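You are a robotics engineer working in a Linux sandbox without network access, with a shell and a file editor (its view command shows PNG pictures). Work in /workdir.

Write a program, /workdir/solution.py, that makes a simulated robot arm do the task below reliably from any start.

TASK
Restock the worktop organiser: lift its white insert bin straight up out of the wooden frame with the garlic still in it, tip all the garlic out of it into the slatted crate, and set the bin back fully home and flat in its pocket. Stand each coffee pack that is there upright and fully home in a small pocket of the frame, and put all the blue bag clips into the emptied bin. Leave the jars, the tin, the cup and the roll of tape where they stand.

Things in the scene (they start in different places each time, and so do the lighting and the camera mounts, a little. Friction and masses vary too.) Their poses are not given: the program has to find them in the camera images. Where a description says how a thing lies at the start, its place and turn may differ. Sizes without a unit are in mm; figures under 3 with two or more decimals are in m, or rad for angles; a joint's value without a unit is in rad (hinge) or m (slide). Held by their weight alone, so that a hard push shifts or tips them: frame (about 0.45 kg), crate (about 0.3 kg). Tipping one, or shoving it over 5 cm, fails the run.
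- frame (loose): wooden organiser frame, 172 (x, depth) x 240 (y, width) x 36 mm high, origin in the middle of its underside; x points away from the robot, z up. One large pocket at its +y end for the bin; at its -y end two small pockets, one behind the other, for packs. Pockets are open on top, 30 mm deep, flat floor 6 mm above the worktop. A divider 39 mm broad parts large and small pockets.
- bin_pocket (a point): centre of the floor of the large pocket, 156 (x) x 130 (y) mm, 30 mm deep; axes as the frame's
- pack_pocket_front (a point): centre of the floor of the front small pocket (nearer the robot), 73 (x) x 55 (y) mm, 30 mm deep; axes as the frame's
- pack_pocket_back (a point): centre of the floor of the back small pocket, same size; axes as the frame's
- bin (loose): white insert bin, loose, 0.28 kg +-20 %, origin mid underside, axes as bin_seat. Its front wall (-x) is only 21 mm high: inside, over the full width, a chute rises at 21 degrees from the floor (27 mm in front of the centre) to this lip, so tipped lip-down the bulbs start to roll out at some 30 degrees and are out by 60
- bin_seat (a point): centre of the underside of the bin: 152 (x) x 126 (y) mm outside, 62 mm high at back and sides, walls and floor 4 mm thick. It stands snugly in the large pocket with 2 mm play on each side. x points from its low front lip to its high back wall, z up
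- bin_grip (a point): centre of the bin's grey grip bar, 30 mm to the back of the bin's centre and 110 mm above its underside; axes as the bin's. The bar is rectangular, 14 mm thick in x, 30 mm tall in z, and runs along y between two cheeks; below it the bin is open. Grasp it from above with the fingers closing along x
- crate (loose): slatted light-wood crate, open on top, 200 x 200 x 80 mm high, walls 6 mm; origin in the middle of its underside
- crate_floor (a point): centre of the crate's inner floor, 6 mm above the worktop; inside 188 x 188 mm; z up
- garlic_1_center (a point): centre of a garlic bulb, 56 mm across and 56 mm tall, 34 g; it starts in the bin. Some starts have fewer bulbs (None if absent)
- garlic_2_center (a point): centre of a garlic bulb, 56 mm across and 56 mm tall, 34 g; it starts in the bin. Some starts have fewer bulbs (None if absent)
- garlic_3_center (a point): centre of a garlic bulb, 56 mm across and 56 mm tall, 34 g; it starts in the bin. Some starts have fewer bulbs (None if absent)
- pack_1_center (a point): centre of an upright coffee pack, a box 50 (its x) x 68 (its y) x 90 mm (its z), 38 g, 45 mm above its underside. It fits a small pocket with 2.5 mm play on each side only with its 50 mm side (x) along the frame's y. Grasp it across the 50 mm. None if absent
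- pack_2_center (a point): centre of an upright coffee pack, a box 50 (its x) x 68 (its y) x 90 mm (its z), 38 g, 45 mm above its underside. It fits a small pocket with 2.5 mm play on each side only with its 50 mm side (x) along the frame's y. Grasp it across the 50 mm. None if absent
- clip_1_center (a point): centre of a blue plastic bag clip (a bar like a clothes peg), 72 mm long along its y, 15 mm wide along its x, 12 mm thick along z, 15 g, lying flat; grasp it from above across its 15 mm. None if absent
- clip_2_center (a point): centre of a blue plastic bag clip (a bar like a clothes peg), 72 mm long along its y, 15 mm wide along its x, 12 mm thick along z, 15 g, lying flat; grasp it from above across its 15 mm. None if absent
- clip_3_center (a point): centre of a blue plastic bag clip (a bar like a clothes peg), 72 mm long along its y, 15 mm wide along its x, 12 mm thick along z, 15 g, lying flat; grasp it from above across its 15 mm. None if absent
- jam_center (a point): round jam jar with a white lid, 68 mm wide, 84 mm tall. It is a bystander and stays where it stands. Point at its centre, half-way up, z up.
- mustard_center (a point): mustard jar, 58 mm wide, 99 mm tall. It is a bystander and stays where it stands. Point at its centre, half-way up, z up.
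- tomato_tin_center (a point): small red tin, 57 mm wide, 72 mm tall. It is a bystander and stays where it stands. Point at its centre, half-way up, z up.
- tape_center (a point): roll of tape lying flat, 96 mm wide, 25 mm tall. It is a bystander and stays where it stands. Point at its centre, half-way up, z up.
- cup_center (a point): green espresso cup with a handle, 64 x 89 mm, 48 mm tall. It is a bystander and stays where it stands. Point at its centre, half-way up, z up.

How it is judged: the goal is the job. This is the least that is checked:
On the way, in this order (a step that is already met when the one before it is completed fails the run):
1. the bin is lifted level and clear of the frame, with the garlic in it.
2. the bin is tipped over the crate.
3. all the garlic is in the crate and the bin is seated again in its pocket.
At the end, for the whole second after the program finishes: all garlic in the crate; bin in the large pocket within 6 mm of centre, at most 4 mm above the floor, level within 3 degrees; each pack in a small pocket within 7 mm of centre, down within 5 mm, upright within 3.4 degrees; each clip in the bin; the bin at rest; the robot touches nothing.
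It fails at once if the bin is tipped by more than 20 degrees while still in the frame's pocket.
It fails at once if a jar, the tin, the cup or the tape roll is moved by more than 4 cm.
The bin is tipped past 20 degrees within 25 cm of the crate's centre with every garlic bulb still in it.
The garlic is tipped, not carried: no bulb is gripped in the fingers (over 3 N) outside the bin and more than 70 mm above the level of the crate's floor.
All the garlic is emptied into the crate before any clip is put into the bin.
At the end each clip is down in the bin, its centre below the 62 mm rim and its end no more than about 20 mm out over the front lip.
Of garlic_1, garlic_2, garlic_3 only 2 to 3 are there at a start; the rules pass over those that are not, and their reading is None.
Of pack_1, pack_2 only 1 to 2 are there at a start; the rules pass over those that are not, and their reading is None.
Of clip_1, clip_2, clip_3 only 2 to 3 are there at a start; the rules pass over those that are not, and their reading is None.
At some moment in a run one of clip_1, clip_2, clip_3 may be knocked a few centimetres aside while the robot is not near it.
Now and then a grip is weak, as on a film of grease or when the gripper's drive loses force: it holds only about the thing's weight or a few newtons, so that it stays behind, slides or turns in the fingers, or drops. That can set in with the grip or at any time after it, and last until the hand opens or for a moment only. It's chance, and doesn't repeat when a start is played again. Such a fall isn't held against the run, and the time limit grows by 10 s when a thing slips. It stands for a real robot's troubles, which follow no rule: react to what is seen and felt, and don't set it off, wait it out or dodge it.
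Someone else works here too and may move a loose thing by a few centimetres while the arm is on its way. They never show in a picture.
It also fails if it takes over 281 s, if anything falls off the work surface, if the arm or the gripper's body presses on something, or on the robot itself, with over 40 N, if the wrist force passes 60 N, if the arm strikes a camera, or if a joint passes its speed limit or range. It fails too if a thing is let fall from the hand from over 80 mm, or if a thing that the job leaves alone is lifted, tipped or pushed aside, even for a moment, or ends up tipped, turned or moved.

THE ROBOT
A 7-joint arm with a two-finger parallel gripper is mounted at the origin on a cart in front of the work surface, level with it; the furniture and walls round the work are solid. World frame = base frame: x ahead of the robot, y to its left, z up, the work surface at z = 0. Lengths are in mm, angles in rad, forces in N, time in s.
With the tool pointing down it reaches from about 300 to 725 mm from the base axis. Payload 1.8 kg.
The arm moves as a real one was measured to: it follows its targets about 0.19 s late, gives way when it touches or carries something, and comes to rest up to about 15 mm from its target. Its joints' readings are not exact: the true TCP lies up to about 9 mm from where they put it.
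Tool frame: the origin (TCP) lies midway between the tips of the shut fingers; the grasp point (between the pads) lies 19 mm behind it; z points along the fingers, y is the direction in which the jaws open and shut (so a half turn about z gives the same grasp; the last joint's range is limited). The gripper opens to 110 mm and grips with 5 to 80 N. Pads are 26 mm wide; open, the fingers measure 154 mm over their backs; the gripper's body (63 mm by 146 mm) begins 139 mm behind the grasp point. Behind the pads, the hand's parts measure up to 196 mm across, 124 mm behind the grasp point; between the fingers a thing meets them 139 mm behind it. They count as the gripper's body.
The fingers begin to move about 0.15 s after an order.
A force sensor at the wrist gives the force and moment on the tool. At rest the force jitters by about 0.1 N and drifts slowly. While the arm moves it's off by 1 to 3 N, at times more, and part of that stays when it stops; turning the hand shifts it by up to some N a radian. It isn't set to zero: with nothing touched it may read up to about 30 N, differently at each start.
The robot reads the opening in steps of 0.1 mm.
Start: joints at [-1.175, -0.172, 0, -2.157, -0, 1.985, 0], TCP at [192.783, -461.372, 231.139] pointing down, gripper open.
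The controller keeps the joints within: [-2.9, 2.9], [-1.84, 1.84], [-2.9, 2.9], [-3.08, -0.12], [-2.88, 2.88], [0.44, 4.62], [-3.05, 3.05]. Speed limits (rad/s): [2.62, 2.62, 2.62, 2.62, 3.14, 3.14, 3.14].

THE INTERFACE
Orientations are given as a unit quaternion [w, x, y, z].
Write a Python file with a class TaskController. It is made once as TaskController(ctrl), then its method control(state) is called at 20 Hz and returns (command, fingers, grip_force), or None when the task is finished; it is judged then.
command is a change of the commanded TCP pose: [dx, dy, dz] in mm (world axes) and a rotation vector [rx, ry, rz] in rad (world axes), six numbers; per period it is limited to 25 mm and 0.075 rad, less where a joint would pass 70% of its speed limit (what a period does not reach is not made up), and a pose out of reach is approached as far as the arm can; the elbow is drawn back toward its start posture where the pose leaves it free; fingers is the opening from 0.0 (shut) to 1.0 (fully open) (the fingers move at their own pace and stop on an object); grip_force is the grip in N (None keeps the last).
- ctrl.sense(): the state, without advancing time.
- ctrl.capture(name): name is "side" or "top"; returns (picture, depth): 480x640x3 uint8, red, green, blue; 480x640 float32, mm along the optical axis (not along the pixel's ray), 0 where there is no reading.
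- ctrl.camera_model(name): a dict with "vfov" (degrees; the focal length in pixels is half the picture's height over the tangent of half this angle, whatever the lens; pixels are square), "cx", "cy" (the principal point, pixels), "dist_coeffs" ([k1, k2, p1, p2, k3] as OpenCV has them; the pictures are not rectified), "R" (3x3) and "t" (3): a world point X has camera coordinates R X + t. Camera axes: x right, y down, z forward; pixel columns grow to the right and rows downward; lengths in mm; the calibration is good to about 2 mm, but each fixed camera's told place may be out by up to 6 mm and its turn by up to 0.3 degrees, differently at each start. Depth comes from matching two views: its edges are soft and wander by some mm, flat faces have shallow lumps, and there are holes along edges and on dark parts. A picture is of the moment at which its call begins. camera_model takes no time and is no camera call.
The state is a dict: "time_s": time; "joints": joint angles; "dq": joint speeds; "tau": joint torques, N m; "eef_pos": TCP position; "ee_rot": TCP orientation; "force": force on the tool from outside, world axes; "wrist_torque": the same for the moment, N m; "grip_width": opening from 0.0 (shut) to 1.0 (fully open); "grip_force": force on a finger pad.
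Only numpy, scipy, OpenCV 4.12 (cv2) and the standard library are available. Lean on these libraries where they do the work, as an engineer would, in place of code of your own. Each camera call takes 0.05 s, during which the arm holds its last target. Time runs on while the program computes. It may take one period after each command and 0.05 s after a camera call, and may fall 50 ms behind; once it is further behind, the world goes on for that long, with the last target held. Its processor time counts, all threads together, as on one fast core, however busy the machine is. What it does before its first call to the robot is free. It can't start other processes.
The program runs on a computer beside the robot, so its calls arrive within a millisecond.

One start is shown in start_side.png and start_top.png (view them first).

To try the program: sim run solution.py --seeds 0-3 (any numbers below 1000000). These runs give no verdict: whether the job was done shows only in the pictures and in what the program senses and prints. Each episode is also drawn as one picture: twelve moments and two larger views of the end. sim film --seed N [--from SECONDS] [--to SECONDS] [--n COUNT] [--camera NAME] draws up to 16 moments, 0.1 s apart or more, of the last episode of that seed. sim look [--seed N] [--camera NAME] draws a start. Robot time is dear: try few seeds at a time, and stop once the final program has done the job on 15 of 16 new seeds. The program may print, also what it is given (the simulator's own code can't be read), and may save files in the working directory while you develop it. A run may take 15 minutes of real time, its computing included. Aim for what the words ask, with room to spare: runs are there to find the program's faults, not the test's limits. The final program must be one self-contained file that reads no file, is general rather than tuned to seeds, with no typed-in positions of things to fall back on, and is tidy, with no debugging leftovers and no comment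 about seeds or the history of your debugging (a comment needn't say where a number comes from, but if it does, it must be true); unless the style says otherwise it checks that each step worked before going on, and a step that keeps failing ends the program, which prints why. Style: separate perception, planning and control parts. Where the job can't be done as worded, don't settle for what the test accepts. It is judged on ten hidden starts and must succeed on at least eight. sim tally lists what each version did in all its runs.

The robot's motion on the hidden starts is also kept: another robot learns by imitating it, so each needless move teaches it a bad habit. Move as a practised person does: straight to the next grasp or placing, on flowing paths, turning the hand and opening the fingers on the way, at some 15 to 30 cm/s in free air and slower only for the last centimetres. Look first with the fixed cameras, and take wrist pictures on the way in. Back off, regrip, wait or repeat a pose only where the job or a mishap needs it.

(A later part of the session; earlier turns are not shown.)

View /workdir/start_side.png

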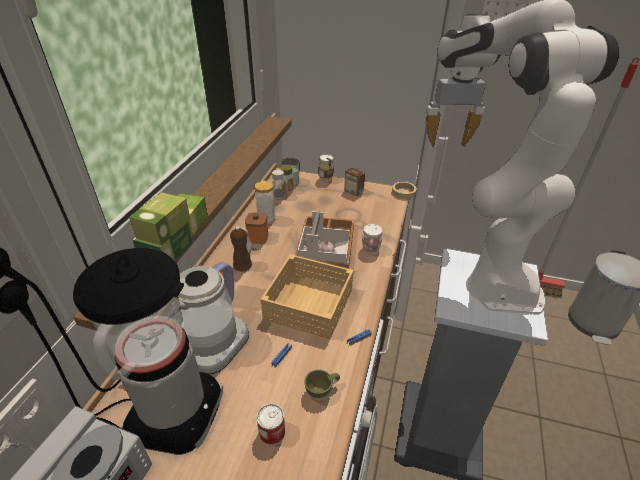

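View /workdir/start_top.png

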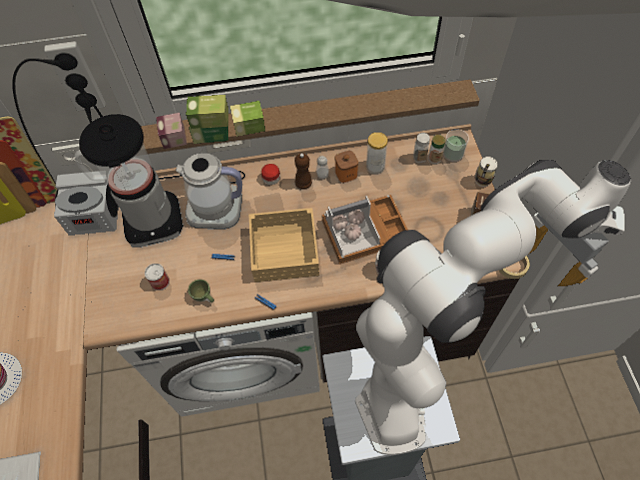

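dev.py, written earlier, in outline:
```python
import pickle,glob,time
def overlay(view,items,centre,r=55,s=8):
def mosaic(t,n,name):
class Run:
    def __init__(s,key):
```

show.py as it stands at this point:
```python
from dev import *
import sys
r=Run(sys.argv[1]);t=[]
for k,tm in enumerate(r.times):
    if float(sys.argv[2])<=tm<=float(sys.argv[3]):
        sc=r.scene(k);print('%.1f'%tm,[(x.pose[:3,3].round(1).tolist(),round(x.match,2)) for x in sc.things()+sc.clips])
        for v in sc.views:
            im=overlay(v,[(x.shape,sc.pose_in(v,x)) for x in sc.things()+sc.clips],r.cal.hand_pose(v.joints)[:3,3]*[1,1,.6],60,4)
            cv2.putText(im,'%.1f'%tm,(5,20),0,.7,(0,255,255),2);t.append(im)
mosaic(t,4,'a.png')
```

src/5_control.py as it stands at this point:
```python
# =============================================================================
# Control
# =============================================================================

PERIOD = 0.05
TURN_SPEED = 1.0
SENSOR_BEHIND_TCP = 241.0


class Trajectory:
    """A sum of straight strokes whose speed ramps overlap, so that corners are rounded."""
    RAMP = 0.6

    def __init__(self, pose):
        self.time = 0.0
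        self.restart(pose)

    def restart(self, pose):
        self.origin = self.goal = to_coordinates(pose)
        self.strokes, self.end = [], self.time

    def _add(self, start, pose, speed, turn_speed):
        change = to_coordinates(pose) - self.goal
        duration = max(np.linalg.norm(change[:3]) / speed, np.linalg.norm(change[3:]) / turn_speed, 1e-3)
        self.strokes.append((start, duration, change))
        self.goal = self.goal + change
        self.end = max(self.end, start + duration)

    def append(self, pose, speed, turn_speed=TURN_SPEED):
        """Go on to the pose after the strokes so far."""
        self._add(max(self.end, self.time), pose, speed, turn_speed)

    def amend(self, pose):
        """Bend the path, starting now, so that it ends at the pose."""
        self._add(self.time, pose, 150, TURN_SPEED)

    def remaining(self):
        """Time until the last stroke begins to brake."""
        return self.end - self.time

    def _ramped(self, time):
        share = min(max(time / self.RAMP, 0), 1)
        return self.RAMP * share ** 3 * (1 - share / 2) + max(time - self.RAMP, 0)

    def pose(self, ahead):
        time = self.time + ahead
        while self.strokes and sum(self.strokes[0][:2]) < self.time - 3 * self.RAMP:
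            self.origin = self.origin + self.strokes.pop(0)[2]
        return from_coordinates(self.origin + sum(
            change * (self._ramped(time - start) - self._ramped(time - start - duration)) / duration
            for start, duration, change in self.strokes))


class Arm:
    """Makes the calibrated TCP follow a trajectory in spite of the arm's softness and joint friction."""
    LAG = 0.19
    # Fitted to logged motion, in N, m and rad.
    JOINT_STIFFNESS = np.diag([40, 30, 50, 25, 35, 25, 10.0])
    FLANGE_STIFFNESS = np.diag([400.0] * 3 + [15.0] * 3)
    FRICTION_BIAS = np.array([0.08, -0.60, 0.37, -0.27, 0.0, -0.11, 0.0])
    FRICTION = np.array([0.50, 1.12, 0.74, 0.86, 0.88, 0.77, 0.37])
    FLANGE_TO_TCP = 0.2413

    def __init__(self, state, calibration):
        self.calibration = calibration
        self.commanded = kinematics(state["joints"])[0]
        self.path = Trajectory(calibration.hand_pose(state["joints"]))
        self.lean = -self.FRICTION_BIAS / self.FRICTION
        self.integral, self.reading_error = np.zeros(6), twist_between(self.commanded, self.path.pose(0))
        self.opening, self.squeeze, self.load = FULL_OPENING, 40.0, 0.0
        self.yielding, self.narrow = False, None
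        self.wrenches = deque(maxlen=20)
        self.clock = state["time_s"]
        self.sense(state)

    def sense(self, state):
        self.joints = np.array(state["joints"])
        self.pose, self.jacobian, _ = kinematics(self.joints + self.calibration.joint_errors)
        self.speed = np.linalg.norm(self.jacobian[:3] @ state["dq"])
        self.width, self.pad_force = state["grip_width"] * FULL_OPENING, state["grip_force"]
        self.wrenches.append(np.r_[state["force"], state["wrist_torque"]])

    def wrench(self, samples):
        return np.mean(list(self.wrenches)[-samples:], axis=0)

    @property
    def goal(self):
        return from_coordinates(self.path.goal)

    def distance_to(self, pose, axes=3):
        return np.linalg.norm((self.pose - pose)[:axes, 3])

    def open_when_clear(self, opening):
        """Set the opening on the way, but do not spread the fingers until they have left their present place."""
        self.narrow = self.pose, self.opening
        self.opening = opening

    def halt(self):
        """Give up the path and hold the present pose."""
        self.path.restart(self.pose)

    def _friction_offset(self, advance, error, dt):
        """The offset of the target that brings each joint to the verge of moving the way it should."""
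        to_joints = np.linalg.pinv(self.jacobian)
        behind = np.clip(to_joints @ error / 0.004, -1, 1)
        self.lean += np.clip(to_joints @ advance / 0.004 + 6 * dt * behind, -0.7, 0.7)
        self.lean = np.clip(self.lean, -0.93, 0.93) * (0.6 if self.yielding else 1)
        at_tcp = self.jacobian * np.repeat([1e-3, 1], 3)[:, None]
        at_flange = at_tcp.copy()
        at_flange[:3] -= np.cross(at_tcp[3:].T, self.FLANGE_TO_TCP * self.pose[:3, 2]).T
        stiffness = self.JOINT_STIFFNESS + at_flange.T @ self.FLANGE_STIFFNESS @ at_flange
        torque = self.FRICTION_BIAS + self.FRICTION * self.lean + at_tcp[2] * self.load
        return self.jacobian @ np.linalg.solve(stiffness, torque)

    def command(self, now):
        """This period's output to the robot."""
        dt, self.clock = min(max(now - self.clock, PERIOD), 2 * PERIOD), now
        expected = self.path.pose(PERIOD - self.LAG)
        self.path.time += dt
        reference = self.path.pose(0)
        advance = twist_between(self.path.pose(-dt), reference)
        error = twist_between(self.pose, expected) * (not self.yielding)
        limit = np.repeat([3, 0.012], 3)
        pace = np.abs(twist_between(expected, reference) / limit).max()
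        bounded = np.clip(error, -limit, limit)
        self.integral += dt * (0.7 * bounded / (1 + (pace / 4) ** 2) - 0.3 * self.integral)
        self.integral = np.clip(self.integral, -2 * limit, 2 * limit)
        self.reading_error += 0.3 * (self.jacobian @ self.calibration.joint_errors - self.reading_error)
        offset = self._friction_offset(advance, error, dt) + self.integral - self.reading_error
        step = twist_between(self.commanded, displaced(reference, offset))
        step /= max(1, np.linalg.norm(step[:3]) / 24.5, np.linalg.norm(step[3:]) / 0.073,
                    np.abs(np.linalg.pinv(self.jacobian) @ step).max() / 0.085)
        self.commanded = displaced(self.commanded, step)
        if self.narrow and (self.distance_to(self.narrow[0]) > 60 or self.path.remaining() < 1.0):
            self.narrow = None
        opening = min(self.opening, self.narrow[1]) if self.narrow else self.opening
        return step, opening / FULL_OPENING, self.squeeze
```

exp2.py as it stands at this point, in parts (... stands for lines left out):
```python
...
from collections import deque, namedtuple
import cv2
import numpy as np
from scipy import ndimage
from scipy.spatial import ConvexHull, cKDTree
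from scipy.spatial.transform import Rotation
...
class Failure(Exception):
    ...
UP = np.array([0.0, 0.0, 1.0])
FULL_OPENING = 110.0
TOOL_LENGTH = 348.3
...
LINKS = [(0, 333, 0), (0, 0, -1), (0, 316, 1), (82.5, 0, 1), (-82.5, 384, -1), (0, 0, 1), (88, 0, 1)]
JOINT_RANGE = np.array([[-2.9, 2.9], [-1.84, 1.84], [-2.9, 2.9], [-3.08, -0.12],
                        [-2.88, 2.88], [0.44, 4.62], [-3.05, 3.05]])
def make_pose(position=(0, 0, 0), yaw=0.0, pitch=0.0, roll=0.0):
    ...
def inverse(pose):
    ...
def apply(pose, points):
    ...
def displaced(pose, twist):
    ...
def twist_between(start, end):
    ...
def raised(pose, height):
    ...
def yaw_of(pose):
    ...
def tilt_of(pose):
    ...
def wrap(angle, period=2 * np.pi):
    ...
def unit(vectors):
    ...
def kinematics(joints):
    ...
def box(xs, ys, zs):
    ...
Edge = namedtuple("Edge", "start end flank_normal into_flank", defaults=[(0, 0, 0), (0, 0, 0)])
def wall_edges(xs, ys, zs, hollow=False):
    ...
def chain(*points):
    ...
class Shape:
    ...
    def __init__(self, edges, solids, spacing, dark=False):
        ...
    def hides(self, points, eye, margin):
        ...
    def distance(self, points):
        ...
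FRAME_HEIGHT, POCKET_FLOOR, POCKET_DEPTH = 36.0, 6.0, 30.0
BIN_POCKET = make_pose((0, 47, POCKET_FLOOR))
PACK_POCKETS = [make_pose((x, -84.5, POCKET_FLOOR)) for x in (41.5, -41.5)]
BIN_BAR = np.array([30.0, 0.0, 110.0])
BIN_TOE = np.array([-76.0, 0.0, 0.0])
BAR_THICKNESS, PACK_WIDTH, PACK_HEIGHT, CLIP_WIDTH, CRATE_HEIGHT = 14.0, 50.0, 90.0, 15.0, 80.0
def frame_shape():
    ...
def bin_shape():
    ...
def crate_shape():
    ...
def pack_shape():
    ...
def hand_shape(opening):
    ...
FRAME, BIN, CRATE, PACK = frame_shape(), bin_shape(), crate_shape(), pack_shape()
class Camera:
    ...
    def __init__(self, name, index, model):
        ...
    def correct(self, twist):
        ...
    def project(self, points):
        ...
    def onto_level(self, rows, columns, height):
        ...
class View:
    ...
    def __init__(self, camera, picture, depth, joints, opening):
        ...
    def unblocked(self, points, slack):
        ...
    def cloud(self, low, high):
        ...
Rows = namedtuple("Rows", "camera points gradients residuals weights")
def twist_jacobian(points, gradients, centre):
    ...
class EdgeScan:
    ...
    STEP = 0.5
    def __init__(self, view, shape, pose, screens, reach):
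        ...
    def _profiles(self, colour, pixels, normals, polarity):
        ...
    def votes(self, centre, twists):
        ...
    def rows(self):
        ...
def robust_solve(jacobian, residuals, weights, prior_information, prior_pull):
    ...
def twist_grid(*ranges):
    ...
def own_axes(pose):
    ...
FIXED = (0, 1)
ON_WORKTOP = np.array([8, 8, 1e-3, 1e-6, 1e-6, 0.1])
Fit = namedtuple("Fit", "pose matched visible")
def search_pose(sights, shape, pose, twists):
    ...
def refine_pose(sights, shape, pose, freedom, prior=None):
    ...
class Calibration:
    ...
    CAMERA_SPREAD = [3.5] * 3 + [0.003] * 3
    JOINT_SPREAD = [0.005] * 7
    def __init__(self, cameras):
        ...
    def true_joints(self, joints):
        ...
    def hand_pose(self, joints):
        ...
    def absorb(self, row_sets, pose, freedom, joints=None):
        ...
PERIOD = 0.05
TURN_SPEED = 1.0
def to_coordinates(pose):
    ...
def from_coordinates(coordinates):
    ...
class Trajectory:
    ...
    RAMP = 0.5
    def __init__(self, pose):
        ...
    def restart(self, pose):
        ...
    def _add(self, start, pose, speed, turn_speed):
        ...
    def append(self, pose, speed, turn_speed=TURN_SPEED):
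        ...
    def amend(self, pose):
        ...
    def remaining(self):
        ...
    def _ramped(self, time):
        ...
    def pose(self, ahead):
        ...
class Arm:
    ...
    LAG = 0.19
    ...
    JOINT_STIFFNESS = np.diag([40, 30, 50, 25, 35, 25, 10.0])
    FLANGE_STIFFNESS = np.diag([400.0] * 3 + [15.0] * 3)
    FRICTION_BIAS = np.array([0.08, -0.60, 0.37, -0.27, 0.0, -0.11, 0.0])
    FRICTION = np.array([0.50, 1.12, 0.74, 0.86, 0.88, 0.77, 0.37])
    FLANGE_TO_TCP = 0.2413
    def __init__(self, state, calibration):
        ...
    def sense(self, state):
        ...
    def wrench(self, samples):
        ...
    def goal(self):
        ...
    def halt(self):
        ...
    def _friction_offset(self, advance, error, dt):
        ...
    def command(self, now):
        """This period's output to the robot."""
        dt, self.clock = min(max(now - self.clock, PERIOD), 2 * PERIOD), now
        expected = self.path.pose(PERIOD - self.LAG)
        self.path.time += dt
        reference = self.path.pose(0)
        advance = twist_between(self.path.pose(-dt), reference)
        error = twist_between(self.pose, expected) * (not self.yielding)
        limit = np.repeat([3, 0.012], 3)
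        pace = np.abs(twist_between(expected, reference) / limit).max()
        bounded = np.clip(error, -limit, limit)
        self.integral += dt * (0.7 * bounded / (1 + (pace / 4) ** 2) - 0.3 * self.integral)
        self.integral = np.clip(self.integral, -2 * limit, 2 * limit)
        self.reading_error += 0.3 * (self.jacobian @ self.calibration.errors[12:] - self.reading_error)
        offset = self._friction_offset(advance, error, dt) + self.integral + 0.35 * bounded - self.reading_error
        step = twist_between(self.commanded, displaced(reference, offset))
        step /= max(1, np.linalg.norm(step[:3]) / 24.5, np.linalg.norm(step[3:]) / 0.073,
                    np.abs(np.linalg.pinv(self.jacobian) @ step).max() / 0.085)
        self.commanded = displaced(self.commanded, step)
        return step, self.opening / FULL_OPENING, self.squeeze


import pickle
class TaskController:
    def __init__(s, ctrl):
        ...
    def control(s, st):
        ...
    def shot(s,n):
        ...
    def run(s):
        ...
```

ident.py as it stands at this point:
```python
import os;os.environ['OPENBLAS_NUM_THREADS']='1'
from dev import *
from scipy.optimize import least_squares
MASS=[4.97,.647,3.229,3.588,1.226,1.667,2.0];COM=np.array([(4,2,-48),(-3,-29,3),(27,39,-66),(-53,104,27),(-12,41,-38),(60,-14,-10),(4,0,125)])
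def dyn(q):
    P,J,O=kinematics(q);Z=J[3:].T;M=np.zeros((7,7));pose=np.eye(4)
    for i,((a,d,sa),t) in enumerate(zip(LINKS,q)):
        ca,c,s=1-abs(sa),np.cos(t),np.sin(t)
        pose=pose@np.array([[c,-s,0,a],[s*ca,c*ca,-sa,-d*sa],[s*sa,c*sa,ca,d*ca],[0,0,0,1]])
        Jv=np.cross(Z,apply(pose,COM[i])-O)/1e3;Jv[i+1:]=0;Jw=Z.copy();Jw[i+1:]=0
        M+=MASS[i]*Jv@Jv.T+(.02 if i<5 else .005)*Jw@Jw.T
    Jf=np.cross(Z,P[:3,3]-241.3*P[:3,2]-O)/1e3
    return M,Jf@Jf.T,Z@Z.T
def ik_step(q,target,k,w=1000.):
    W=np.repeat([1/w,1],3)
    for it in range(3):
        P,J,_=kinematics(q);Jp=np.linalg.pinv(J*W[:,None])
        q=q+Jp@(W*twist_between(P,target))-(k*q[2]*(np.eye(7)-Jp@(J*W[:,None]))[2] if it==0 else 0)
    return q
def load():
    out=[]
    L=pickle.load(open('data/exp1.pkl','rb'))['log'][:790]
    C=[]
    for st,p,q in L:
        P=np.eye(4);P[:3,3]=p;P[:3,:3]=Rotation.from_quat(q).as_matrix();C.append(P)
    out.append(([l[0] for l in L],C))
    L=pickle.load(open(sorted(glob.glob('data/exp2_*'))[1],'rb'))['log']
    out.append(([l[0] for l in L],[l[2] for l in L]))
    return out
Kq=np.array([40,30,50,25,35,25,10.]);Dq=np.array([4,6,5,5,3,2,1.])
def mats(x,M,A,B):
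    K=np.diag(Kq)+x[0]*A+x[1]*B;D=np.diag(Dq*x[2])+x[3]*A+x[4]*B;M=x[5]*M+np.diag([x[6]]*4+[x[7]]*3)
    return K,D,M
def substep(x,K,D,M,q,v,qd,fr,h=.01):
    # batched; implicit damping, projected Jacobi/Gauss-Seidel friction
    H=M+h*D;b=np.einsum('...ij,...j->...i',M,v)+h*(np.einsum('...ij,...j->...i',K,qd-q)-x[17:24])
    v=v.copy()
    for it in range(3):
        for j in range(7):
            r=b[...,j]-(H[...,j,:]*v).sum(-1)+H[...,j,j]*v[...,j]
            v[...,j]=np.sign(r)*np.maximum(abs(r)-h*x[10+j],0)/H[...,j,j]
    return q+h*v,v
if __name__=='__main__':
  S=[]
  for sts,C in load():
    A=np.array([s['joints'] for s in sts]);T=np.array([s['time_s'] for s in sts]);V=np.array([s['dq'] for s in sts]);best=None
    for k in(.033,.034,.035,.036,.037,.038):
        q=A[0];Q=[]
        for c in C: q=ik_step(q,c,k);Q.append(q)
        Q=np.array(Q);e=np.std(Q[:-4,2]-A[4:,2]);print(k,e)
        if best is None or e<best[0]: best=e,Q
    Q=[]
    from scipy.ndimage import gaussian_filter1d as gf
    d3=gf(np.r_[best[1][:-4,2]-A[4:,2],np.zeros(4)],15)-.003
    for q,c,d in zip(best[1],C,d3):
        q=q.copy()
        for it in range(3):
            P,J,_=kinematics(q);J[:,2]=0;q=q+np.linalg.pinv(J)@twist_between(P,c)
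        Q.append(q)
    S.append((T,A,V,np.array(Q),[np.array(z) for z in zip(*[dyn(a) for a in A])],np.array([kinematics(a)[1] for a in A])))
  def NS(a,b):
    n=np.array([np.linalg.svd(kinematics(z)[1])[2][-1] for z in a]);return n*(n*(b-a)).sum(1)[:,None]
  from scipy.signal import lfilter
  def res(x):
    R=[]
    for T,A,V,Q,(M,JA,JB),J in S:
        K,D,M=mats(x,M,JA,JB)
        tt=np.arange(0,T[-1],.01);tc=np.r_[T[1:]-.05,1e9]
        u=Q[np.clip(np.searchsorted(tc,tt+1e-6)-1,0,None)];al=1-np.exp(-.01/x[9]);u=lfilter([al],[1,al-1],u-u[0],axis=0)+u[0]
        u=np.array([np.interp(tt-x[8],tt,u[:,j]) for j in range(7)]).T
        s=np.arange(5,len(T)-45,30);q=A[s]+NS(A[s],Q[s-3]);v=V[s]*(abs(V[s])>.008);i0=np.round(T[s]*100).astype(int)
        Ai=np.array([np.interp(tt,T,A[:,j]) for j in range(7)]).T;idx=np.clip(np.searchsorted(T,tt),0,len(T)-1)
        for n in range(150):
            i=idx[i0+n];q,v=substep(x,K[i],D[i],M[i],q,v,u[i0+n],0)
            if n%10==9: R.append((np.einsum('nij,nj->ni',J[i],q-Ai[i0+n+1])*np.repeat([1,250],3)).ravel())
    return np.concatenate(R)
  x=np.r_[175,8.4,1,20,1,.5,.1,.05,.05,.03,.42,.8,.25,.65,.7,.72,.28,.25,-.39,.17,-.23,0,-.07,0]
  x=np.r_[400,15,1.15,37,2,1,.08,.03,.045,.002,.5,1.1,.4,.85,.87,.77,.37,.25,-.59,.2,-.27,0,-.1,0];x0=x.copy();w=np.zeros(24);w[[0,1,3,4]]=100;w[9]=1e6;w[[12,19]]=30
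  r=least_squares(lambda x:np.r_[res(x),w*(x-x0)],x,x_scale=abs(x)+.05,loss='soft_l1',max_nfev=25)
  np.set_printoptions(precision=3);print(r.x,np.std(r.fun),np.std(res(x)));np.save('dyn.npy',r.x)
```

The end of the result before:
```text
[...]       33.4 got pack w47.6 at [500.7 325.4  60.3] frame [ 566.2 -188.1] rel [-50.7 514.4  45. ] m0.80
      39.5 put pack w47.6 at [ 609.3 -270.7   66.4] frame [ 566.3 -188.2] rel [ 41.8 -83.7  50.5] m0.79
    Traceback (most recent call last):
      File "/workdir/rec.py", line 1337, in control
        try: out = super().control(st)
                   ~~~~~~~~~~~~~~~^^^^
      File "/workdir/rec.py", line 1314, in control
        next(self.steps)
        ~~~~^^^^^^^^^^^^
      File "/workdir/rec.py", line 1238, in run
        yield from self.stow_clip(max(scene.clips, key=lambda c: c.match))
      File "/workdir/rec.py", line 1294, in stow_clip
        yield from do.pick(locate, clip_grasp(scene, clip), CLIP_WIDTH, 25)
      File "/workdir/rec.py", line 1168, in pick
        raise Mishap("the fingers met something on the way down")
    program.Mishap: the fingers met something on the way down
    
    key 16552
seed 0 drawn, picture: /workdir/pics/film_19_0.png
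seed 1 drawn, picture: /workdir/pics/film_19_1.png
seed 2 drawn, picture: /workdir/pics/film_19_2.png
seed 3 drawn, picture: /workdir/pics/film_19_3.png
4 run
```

```bash
cd /workdir; cat > lg.py <<'E'
from dev import *
import sys
np.set_printoptions(formatter={'float':'{:6.1f}'.format})
d=pickle.load(open(f'data/r{sys.argv[1]}.pkl','rb'));L=d['log'];f0=L[0][0]['force'];n=int(sys.argv[4]) if len(sys.argv)>4 else 2
for st,ref,cmd,P,op in [l for l in L if float(sys.argv[2])<=l[0]['time_s']<=float(sys.argv[3])][::n]:
    print('%5.2f'%st['time_s'],P[:3,3],'%5.0f'%np.degrees(to_coordinates(P)[3]),'err',twist_between(ref,P)*[1,1,1,57,57,57],'v%4.0f'%np.linalg.norm(kinematics(st['joints'])[1][:3]@st['dq']),'F',st['force']-f0,'w%5.1f/%3.0f g%4.1f'%(st['grip_width']*110,op,st['grip_force']))
E
python3 lg.py 17478 22 33 2;python3 show.py 17566 28 40
```

View /workdir/a.png

```text
22.04 [ 406.0  412.7   62.8]     9 err [   1.7   -2.4   -0.2   -0.1    0.1   -0.2] v  45 F [   0.9    2.3   -0.4] w 74.0/ 74 g 0.0
22.14 [ 405.9  412.8   59.4]     9 err [   1.6   -2.3   -1.4   -0.2    0.1   -0.2] v  24 F [   0.8    2.6   -0.6] w 74.0/ 74 g 0.0
22.24 [ 405.8  413.1   58.1]     9 err [   1.4   -2.0   -1.9   -0.2    0.0   -0.1] v   5 F [   0.8    2.4   -0.2] w 74.0/ 74 g 0.0
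22.34 [ 405.5  413.7   57.9]    10 err [   1.2   -1.5   -2.1   -0.3   -0.1   -0.0] v   8 F [   0.6    2.4    0.3] w 74.0/ 74 g 0.0
22.44 [ 405.2  414.2   57.9]    10 err [   0.9   -0.9   -2.1   -0.3   -0.1    0.1] v   7 F [   0.7    2.4    0.2] w 74.0/  0 g 0.0
22.54 [ 404.6  415.0   58.2]    10 err [   0.2   -0.1   -1.8   -0.2   -0.1    0.2] v  17 F [   0.5    2.6    0.1] w 74.0/  0 g 0.0
22.64 [ 403.8  416.2   59.1]    10 err [  -0.5    1.1   -0.9    0.0    0.1    0.2] v  12 F [   0.2    2.3    0.3] w 64.9/  0 g 0.0
22.74 [ 404.0  416.5   60.0]    10 err [  -0.4    1.4    0.0    0.2    0.1    0.2] v   7 F [   0.7    2.3   -0.4] w 47.6/  0 g30.0
22.84 [ 404.5  415.9   60.2]    10 err [   0.1    0.8    0.2    0.1    0.1    0.1] v   8 F [   0.7    2.6   -0.1] w 47.6/  0 g30.0
22.94 [ 405.1  415.1   60.1]    10 err [   0.7   -0.1   -0.0    0.0   -0.0    0.0] v   9 F [   0.7    2.7   -0.3] w 47.6/  0 g30.0
23.04 [ 405.6  414.6   60.2]    10 err [   1.3   -0.5   -1.1   -0.1   -0.1    0.0] v   9 F [   0.5    2.7   -0.7] w 47.6/  0 g30.0
23.14 [ 404.9  414.3   61.8]    10 err [   0.6   -0.7   -3.6   -0.1   -0.1   -0.1] v  32 F [   0.5    2.6   -1.1] w 47.6/  0 g30.0
23.24 [ 403.4  413.6   66.2]    10 err [  -1.2    0.2   -6.5   -0.0    0.2   -0.1] v  65 F [   0.3    2.8   -1.1] w 47.6/  0 g30.0
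23.34 [ 403.7  410.2   74.5]    10 err [  -1.7    2.1   -9.0   -0.0    0.4    0.0] v 117 F [  -0.6    3.0   -1.2] w 47.6/  0 g30.0
23.44 [ 406.4  403.1   86.8]    10 err [  -0.5    5.3  -10.1   -0.1    0.4    0.1] v 173 F [   0.0    3.3   -1.3] w 47.6/  0 g30.0
23.54 [ 410.9  391.7  101.8]    10 err [   1.8    8.8   -9.5   -0.2    0.3    0.1] v 218 F [   0.4    3.7   -0.8] w 47.6/  0 g30.0
23.64 [ 415.7  375.5  117.7]    10 err [   3.8   11.2   -8.1   -0.3    0.3    0.1] v 250 F [  -0.3    3.2   -0.7] w 47.6/  0 g30.0
23.74 [ 420.2  355.4  133.3]    10 err [   5.3   11.4   -6.7   -0.3    0.2    0.0] v 269 F [   0.4    2.3   -0.3] w 47.6/  0 g30.0
23.84 [ 424.2  333.5  147.8]    10 err [   6.3   10.2   -5.0   -0.3    0.2   -0.1] v 267 F [   0.4    2.3   -0.0] w 47.6/  0 g30.0
23.94 [ 427.7  310.8  160.2]    10 err [   6.5    9.3   -3.0   -0.3    0.1   -0.1] v 259 F [   1.1    2.8    0.1] w 47.6/  0 g30.0
24.04 [ 430.7  287.6  169.8]    10 err [   6.2    9.0   -1.2   -0.3    0.1   -0.1] v 252 F [   0.9    3.2    0.1] w 47.6/  0 g30.0
24.14 [ 433.5  264.1  176.4]    10 err [   5.4    9.3   -0.1   -0.1    0.1   -0.2] v 246 F [  -0.1    3.2    0.4] w 47.6/  0 g30.0
24.24 [ 436.0  240.4  180.8]    10 err [   4.4    9.8    0.1    0.0    0.2   -0.2] v 244 F [   0.8    2.2   -0.0] w 47.6/  0 g30.0
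24.34 [ 438.9  216.5  184.0]    10 err [   3.6   10.4   -0.6    0.3    0.3   -0.3] v 254 F [   1.0    1.1   -0.3] w 47.6/  0 g30.0
24.44 [ 442.8  190.7  187.0]    10 err [   3.9    9.0   -1.4    0.1    0.1   -0.2] v 266 F [   1.0    2.2   -0.3] w 47.6/  0 g30.0
24.54 [ 446.2  165.2  190.3]    10 err [   3.7    8.0   -2.0   -0.0    0.1   -0.2] v 258 F [   1.0    2.0   -1.3] w 47.6/  0 g30.0
24.64 [ 449.3  140.3  194.0]    10 err [   3.1    7.5   -2.1   -0.0    0.0   -0.2] v 254 F [   0.5    2.6   -1.0] w 47.6/  0 g30.0
24.74 [ 452.3  115.7  198.1]    10 err [   2.5    7.3   -1.9   -0.0   -0.0   -0.2] v 254 F [   1.3    3.1   -1.2] w 47.6/  0 g30.0
24.84 [ 455.3   91.3  202.2]    10 err [   1.9    7.3   -1.6   -0.0   -0.1   -0.2] v 253 F [   0.2    2.7   -0.4] w 47.6/  0 g30.0
24.94 [ 458.2   66.9  205.7]    10 err [   1.1    7.4   -1.7    0.0   -0.2   -0.2] v 251 F [   0.8    2.7   -0.6] w 47.6/  0 g30.0
25.04 [ 460.5   42.6  207.9]    10 err [  -0.1    7.6   -1.8    0.1   -0.3   -0.1] v 244 F [   0.5    2.4    0.1] w 47.6/  0 g30.0
25.14 [ 462.3   18.6  208.3]    10 err [  -3.7   19.8   -0.4    0.2   -0.4   -0.2] v 238 F [   1.5    2.4    0.6] w 47.6/  0 g30.0
25.34 [ 465.4  -24.3  203.6]    10 err [  -5.9   12.6    2.3    0.4   -0.5   -0.2] v 206 F [   0.4    2.1    0.1] w 47.6/  0 g30.0
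25.44 [ 469.1  -44.1  197.5]    10 err [  -5.7   16.3    3.8    0.4   -0.7   -0.1] v 235 F [   0.0    3.2    0.3] w 47.6/  0 g30.0
25.54 [ 473.2  -68.8  189.1]    10 err [  -5.1   14.9    3.6    0.3   -0.9   -0.1] v 286 F [   0.3    2.4   -1.5] w 47.6/  0 g30.0
25.64 [ 477.2  -96.5  180.9]    11 err [  -4.6   10.6    3.8   -0.1   -0.8   -0.1] v 291 F [   0.7    1.9   -0.3] w 47.6/  0 g30.0
25.74 [ 481.0 -122.0  172.8]    11 err [  -4.2    7.9    5.0   -0.3   -0.7   -0.1] v 238 F [   0.6    1.2   -0.7] w 47.6/  0 g30.0
25.84 [ 484.8 -142.1  163.4]    11 err [  -3.5    8.6    6.8    0.0   -0.7   -0.2] v 219 F [   1.2    2.1    0.3] w 47.6/  0 g30.0
25.94 [ 488.2 -159.8  152.1]    11 err [  -2.6    7.6    7.9    0.1   -0.7   -0.2] v 203 F [   0.8    1.5    0.3] w 47.6/  0 g30.0
26.04 [ 490.5 -173.8  139.1]    11 err [  -2.0    5.2    7.6    0.1   -0.6   -0.2] v 178 F [   1.1    1.6    0.1] w 47.6/  0 g30.0
26.14 [ 491.2 -183.2  125.6]    11 err [  -2.3    2.1    5.1    0.0   -0.4   -0.2] v 146 F [   0.6    1.0   -1.1] w 47.6/  0 g30.0
26.24 [ 491.1 -188.3  114.2]    11 err [  -2.8   -0.3    3.9   -0.1   -0.1   -0.2] v 100 F [   1.1    1.5   -1.2] w 47.6/  0 g30.0
26.44 [ 491.7 -188.9  102.9]    11 err [  -2.2   -0.8   -3.8   -0.1    0.3   -0.0] v  24 F [   0.6    2.3   -0.9] w 47.6/  0 g30.0
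26.54 [ 492.1 -187.5  102.1]    11 err [  -1.8    0.6   -4.1   -0.1    0.4    0.1] v  14 F [   0.3    2.4   -0.8] w 47.6/  0 g30.0
26.64 [ 493.5 -186.8  102.8]    11 err [  -0.4    1.2   -3.4   -0.1    0.2    0.3] v  25 F [   0.4    2.6   -0.3] w 47.6/  0 g30.0
26.74 [ 495.0 -186.6  104.3]    11 err [   0.9    1.2   -2.0   -0.1    0.0    0.4] v  18 F [   0.5    2.2   -0.3] w 47.6/  0 g30.0
26.84 [ 495.7 -186.5  105.5]    11 err [   1.6    1.1   -0.9   -0.0   -0.0    0.3] v  10 F [   0.3    2.4   -0.2] w 47.6/  0 g30.0
26.94 [ 496.0 -186.4  106.1]    10 err [   1.7    1.0   -0.3    0.1   -0.1    0.2] v   3 F [   0.4    2.5   -0.5] w 47.6/  0 g30.0
27.04 [ 495.9 -186.3  106.3]    10 err [   1.6    0.9   -0.2    0.1   -0.1    0.1] v   3 F [   0.5    2.5   -0.3] w 47.6/  0 g30.0
27.14 [ 495.7 -186.3  106.2]    10 err [   1.3    1.0   -0.3    0.2   -0.1    0.0] v   3 F [   0.5    2.3   -0.6] w 47.6/  0 g30.0
27.24 [ 495.5 -186.3  106.2]    10 err [   1.1    0.9   -0.3    0.2   -0.1   -0.0] v   5 F [   0.5    2.5   -0.4] w 47.6/  0 g30.0
27.34 [ 495.2 -186.7  106.2]    10 err [   0.9    0.5   -0.3    0.1   -0.0   -0.0] v   3 F [   0.7    2.5   -0.5] w 47.6/  0 g30.0
27.44 [ 495.1 -186.9  106.2]    10 err [   0.8    0.3   -0.3    0.1   -0.0   -0.0] v   2 F [   0.4    2.6   -0.5] w 47.6/  0 g30.0
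27.54 [ 495.1 -187.0  106.2]    10 err [   0.7    0.2   -0.2    0.1   -0.0   -0.0] v   3 F [   0.8    2.5   -0.5] w 47.6/  0 g30.0
27.64 [ 494.8 -187.0  106.1]    10 err [   0.5    0.2    0.0    0.0    0.0   -0.0] v   6 F [   0.7    2.4   -0.7] w 47.6/  0 g30.0
27.74 [ 494.2 -187.0  105.5]    10 err [  -0.2    0.2    0.8    0.1    0.1   -0.0] v  11 F [   0.4    2.4   -0.0] w 47.6/  0 g30.0
27.84 [ 493.8 -187.0  104.4]    10 err [  -0.5    0.3    2.0    0.1    0.0   -0.0] v  15 F [   0.5    2.6   -0.1] w 47.6/  0 g30.0
27.94 [ 493.9 -187.1  101.9]    10 err [  -0.5    0.1    2.9    0.0   -0.0   -0.0] v  34 F [   0.5    2.5    0.1] w 47.6/  0 g30.0
28.04 [ 494.0 -187.4   97.9]    10 err [  -0.3   -0.2    3.1   -0.0   -0.0   -0.0] v  46 F [   0.8    2.5   -0.1] w 47.6/  0 g30.0
28.14 [ 494.0 -187.5   92.9]    10 err [  -0.3   -0.2    2.6   -0.1    0.0   -0.0] v  54 F [   0.9    2.5   -0.0] w 47.6/  0 g30.0
28.24 [ 494.0 -187.4   87.7]    10 err [  -0.3   -0.2    1.9   -0.1    0.0   -0.0] v  51 F [   0.7    2.4   -0.2] w 47.6/  0 g30.0
28.34 [ 494.1 -187.3   82.7]    10 err [  -0.3   -0.1    1.4   -0.1    0.1   -0.0] v  48 F [   1.0    2.2   -0.4] w 47.6/  0 g30.0
28.44 [ 494.1 -187.3   78.0]    10 err [  -0.2   -0.1    1.2   -0.2    0.1    0.0] v  47 F [   0.6    2.1   -0.4] w 47.6/  0 g30.0
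28.54 [ 494.2 -187.3   73.5]    10 err [  -0.1   -0.1    1.2   -0.2    0.1    0.0] v  44 F [   0.7    1.7   -0.1] w 47.6/  0 g30.0
28.64 [ 494.2 -187.3   69.2]    10 err [  -0.1   -0.1    1.0   -0.1    0.1    0.0] v  42 F [   0.7    1.7   -0.4] w 47.6/  0 g30.0
28.74 [ 494.2 -187.3   65.5]    10 err [  -0.1   -0.1    0.5   -0.1    0.1    0.0] v  33 F [   0.2    2.4    0.8] w 47.6/  0 g30.0
28.84 [ 494.6 -187.5   65.2]    10 err [   0.4   -0.1    0.1    0.0   -0.1   -0.0] v   3 F [  -0.6    2.4    3.6] w 47.6/ 60 g30.0
28.94 [ 494.7 -187.4   65.1]    10 err [   0.4   -0.0    0.1    0.0   -0.1   -0.0] v   2 F [  -0.3    2.2    3.9] w 47.6/ 60 g30.0
29.04 [ 494.6 -187.1   64.8]    10 err [   0.3    0.3   -0.3    0.1   -0.1    0.0] v   9 F [   0.7    2.4    0.0] w 58.1/ 40 g 0.0
29.14 [ 494.7 -186.4   64.6]    10 err [   0.5    1.0   -0.4    0.1   -0.1    0.1] v   8 F [   0.7    2.5   -0.0] w 59.7/ 40 g 0.0
29.24 [ 494.9 -186.0   64.6]    10 err [   0.7    1.4   -0.5    0.1   -0.1    0.1] v   8 F [   0.4    2.1    0.2] w 51.0/ 40 g 0.8
29.34 [ 494.7 -186.6   64.8]    10 err [   0.5    0.8   -1.6    0.1   -0.1    0.1] v   7 F [   0.4    2.2   -0.7] w 47.6/ 40 g30.0
29.44 [ 493.8 -186.6   66.1]    10 err [  -0.5    0.8   -4.4    0.1    0.1    0.1] v  29 F [   0.3    2.5   -1.2] w 47.6/ 40 g30.0
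29.54 [ 493.5 -186.4   70.9]    10 err [  -0.8    1.0   -6.9    0.1    0.3    0.1] v  72 F [   0.6    2.4   -1.4] w 47.6/ 40 g30.0
29.64 [ 494.2 -186.3   79.8]    10 err [   0.0    1.2   -8.6    0.2    0.3    0.1] v 108 F [   1.0    2.6   -1.3] w 47.6/ 40 g30.0
29.74 [ 494.7 -187.0   91.8]    10 err [   1.6    1.9   -9.0    0.2    0.3    0.2] v 131 F [   0.8    3.1   -0.5] w 47.6/ 40 g30.0
29.84 [ 493.5 -190.2  104.5]     9 err [   3.8    3.2   -7.1    0.2    0.2    0.6] v 132 F [   1.8    2.7    0.2] w 47.6/ 40 g30.0
29.94 [ 489.2 -196.5  115.2]     6 err [   5.6    5.1   -3.9    0.1    0.0    1.2] v 139 F [   1.3    3.4    0.2] w 47.6/ 40 g30.0
30.04 [ 482.7 -207.0  122.4]     2 err [  13.2   13.3   -0.3    0.0   -0.1    4.4] v 159 F [   1.6    3.4    0.7] w 47.6/ 40 g30.0
30.24 [ 461.2 -235.0  122.7]    -6 err [   9.0    8.3    5.8   -0.0   -0.1    4.1] v 177 F [   0.4    1.7    0.4] w 47.6/ 40 g30.0
30.34 [ 451.6 -247.8  117.9]   -11 err [  11.0   11.0    8.4   -0.1   -0.1    5.4] v 176 F [   2.3    1.9   -0.2] w 47.6/ 40 g30.0
30.44 [ 440.1 -263.4  109.9]   -17 err [  11.1   10.9   10.0   -0.3   -0.3    4.8] v 245 F [   2.3    2.4    1.1] w 47.6/ 40 g30.0
30.54 [ 425.2 -282.5   98.1]   -24 err [   7.9    7.3    9.0   -0.4   -0.3    3.9] v 279 F [   0.6    0.7   -0.5] w 47.6/ 40 g30.0
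30.64 [ 410.6 -300.2   84.7]   -30 err [   4.9    5.1    6.6   -0.3   -0.2    3.3] v 254 F [   0.5    1.1    0.3] w 47.6/ 40 g30.0
30.74 [ 397.6 -316.1   71.9]   -36 err [   3.4    4.5    4.8   -0.2   -0.2    3.1] v 227 F [  -0.6    0.3   -0.7] w 47.6/ 40 g30.0
30.84 [ 392.6 -331.8   69.0]   -41 err [   8.7    2.6   12.6   -0.4   -1.0    2.9] v 148 F [   0.9    0.2    5.4] w 47.7/ 40 g30.0
30.94 [ 383.3 -342.6   62.3]   -46 err [  10.4    6.3   20.8   -0.4   -1.0    4.0] v 179 F [   0.6   -0.4    0.1] w 47.7/ 40 g30.0
31.14 [ 379.2 -355.2   57.4]   -50 err [   0.0    0.0    0.0    0.0    0.0   -0.0] v  36 F [  -0.4    2.8   20.0] w 47.7/ 40 g30.1
29.5 [([561.6, 219.6, -0.0], 0.56), ([574.8, 265.2, 6.0], 0.62), ([586.1, -141.2, -0.0], 0.72), ([505.6, 124.8, 51.0], 0.09), ([394.8, 343.6, 6.0], 1), ([462.6, 388.2, 6.0], 1)]
30.3 [([562.8, 229.6, -0.0], 0.7), ([581.8, 274.5, 6.0], 0.62), ([586.0, -141.4, -0.0], 0.73), ([505.6, 124.8, 51.0], 0.19), ([383.0, 352.2, 6.0], 1), ([462.2, 387.9, 6.0], 1)]
30.9 [([562.9, 229.3, -0.0], 0.81), ([582.0, 274.3, 6.0], 0.62), ([585.9, -141.4, -0.0], 0.72), ([505.6, 124.8, 51.0], 0.0), ([376.3, 356.9, 6.0], 1), ([462.3, 387.9, 6.0], 1)]
31.2 [([563.0, 229.2, -0.0], 0.81), ([582.2, 274.2, 6.0], 0.62), ([586.0, -141.5, -0.0], 0.72), ([505.6, 124.8, 51.0], 0.14), ([371.1, 361.9, 6.0], 1), ([462.3, 387.9, 6.0], 1)]
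31.9 [([563.0, 229.2, -0.0], 0.82), ([582.4, 274.1, 6.0], 0.62), ([586.0, -141.6, -0.0], 0.72), ([505.6, 124.8, 51.0], 0.07), ([362.0, 369.6, 6.0], 1), ([462.3, 387.9, 6.0], 1)]
32.5 [([563.0, 229.2, -0.0], 0.8), ([582.3, 274.2, 6.0], 0.62), ([585.9, -141.6, -0.0], 0.72), ([505.6, 124.8, 51.0], 0.07), ([353.1, 375.8, 6.0], 1), ([462.4, 387.9, 6.0], 1)]
```

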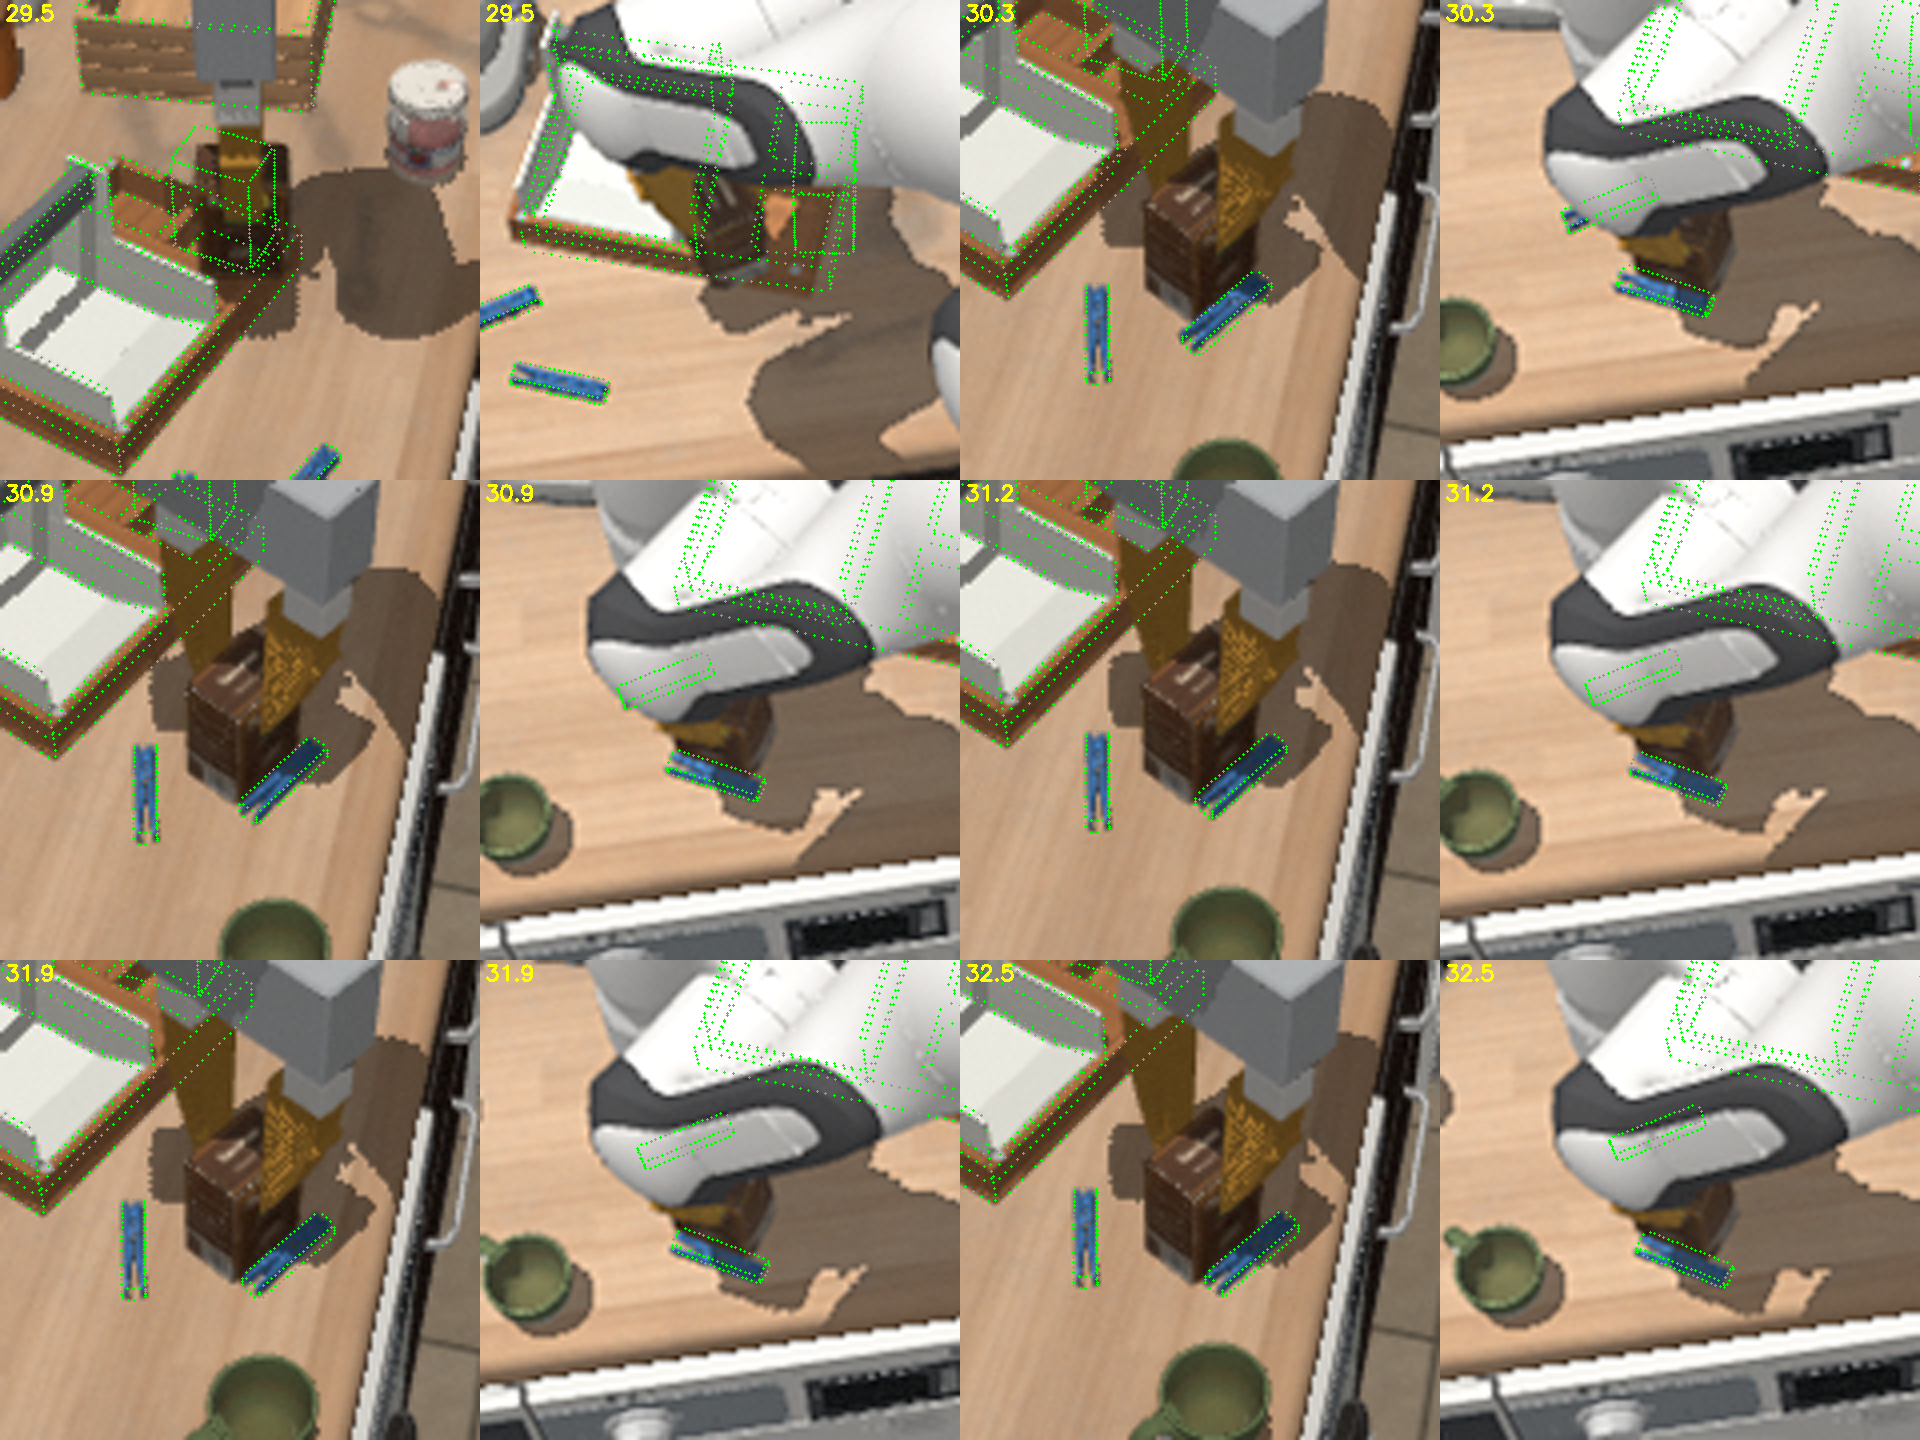

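```bash
cd /workdir; cat > ed.py <<'E'
import glob
def F(n): return glob.glob(f'/workdir/src/{n}_*')[0]
def sub(n,a,b):
    s=open(F(n)).read();assert a in s,(n,a);open(F(n),'w').write(s.replace(a,b))
def between(n,a,b,new):
    s=open(F(n)).read();i=s.index(a);j=s.index(b,i) if b else len(s);open(F(n),'w').write(s[:i]+new+s[j:])
E
python3 - <<'E'
from ed import *
between(5,"    def open_when_clear","    def halt","")
sub(5,"self.yielding, self.narrow = False, None","self.yielding = self.picture_due = False")
between(5,"        if self.narrow and",None,"        return step, self.opening / FULL_OPENING, self.squeeze\n\n\n")
sub(5,"        reference = self.path.pose(0)\n","        # A target is held for a second period while a picture is taken, so it is aimed further ahead.\n        reference = self.path.pose(self.picture_due * PERIOD / 2)\n")
sub(5,"        step = twist_between(self.commanded","        offset += self._inertia_offset()\n        step = twist_between(self.commanded")
sub(5,"    def command(self",'''    def _inertia_offset(self):
        early, middle, late = (self.path.pose(ahead) for ahead in (-G[1]-.1, -G[1], .1-G[1]))
        return G[0] * np.repeat([1, G[2]], 3) * (twist_between(middle, late) - twist_between(early, middle))

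    def command(self''')
s=open('ident.py').read()
s=s.replace("    return out\n","""    for k in 17683,16552:
        L=pickle.load(open(f'data/r{k}.pkl','rb'))['log'];a=[i for i,l in enumerate(L) if l[0]['time_s']>17][0]
    L=pickle.load(open(sorted(glob.glob('data/exp2_*'))[0],'rb'))['log']
    out.append(([l[0] for l in L],[l[2] for l in L]))
    return out
""");open('ident.py','w').write(s)
s=open('tune.py').read()
s=s[:s.index("def cost")].replace("rec(k>7)","rec(k>5)")+'''
def cost(G): return np.mean([episode(G,s) for s in range(8)])
if __name__=='__main__':
    import itertools
    P=[(0,.1,0)]+list(itertools.product((.6,1,1.4,1.8),(.08,.12,.16),(0,)))
    with Pool(4) as p:
        for g,c in zip(P,p.map(cost,P)): print(g,round(c,3))
'''
open('tune.py','w').write(s)
E
python3 ident.py 2>&1 | tail -1; python3 tune.py
```

```text
[400.     14.999   1.151  37.      2.055   1.071   0.005   0.018   0.046   0.002   0.483   1.097   0.723   0.849   0.863   0.763   0.374   0.047  -0.637   0.296  -0.254   0.009  -0.117   0.001] 1.4704149405805351 1.564309516567402
(0, 0.1, 0) 1.262
(0.6, 0.08, 0) 0.97
(0.6, 0.12, 0) 0.967
(0.6, 0.16, 0) 0.996
(1, 0.08, 0) 0.966
(1, 0.12, 0) 1.009
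(1, 0.16, 0) 1.095
(1.4, 0.08, 0) 1.034
(1.4, 0.12, 0) 1.121
(1.4, 0.16, 0) 1.251
(1.8, 0.08, 0) 1.148
(1.8, 0.12, 0) 1.274
(1.8, 0.16, 0) 1.453
```

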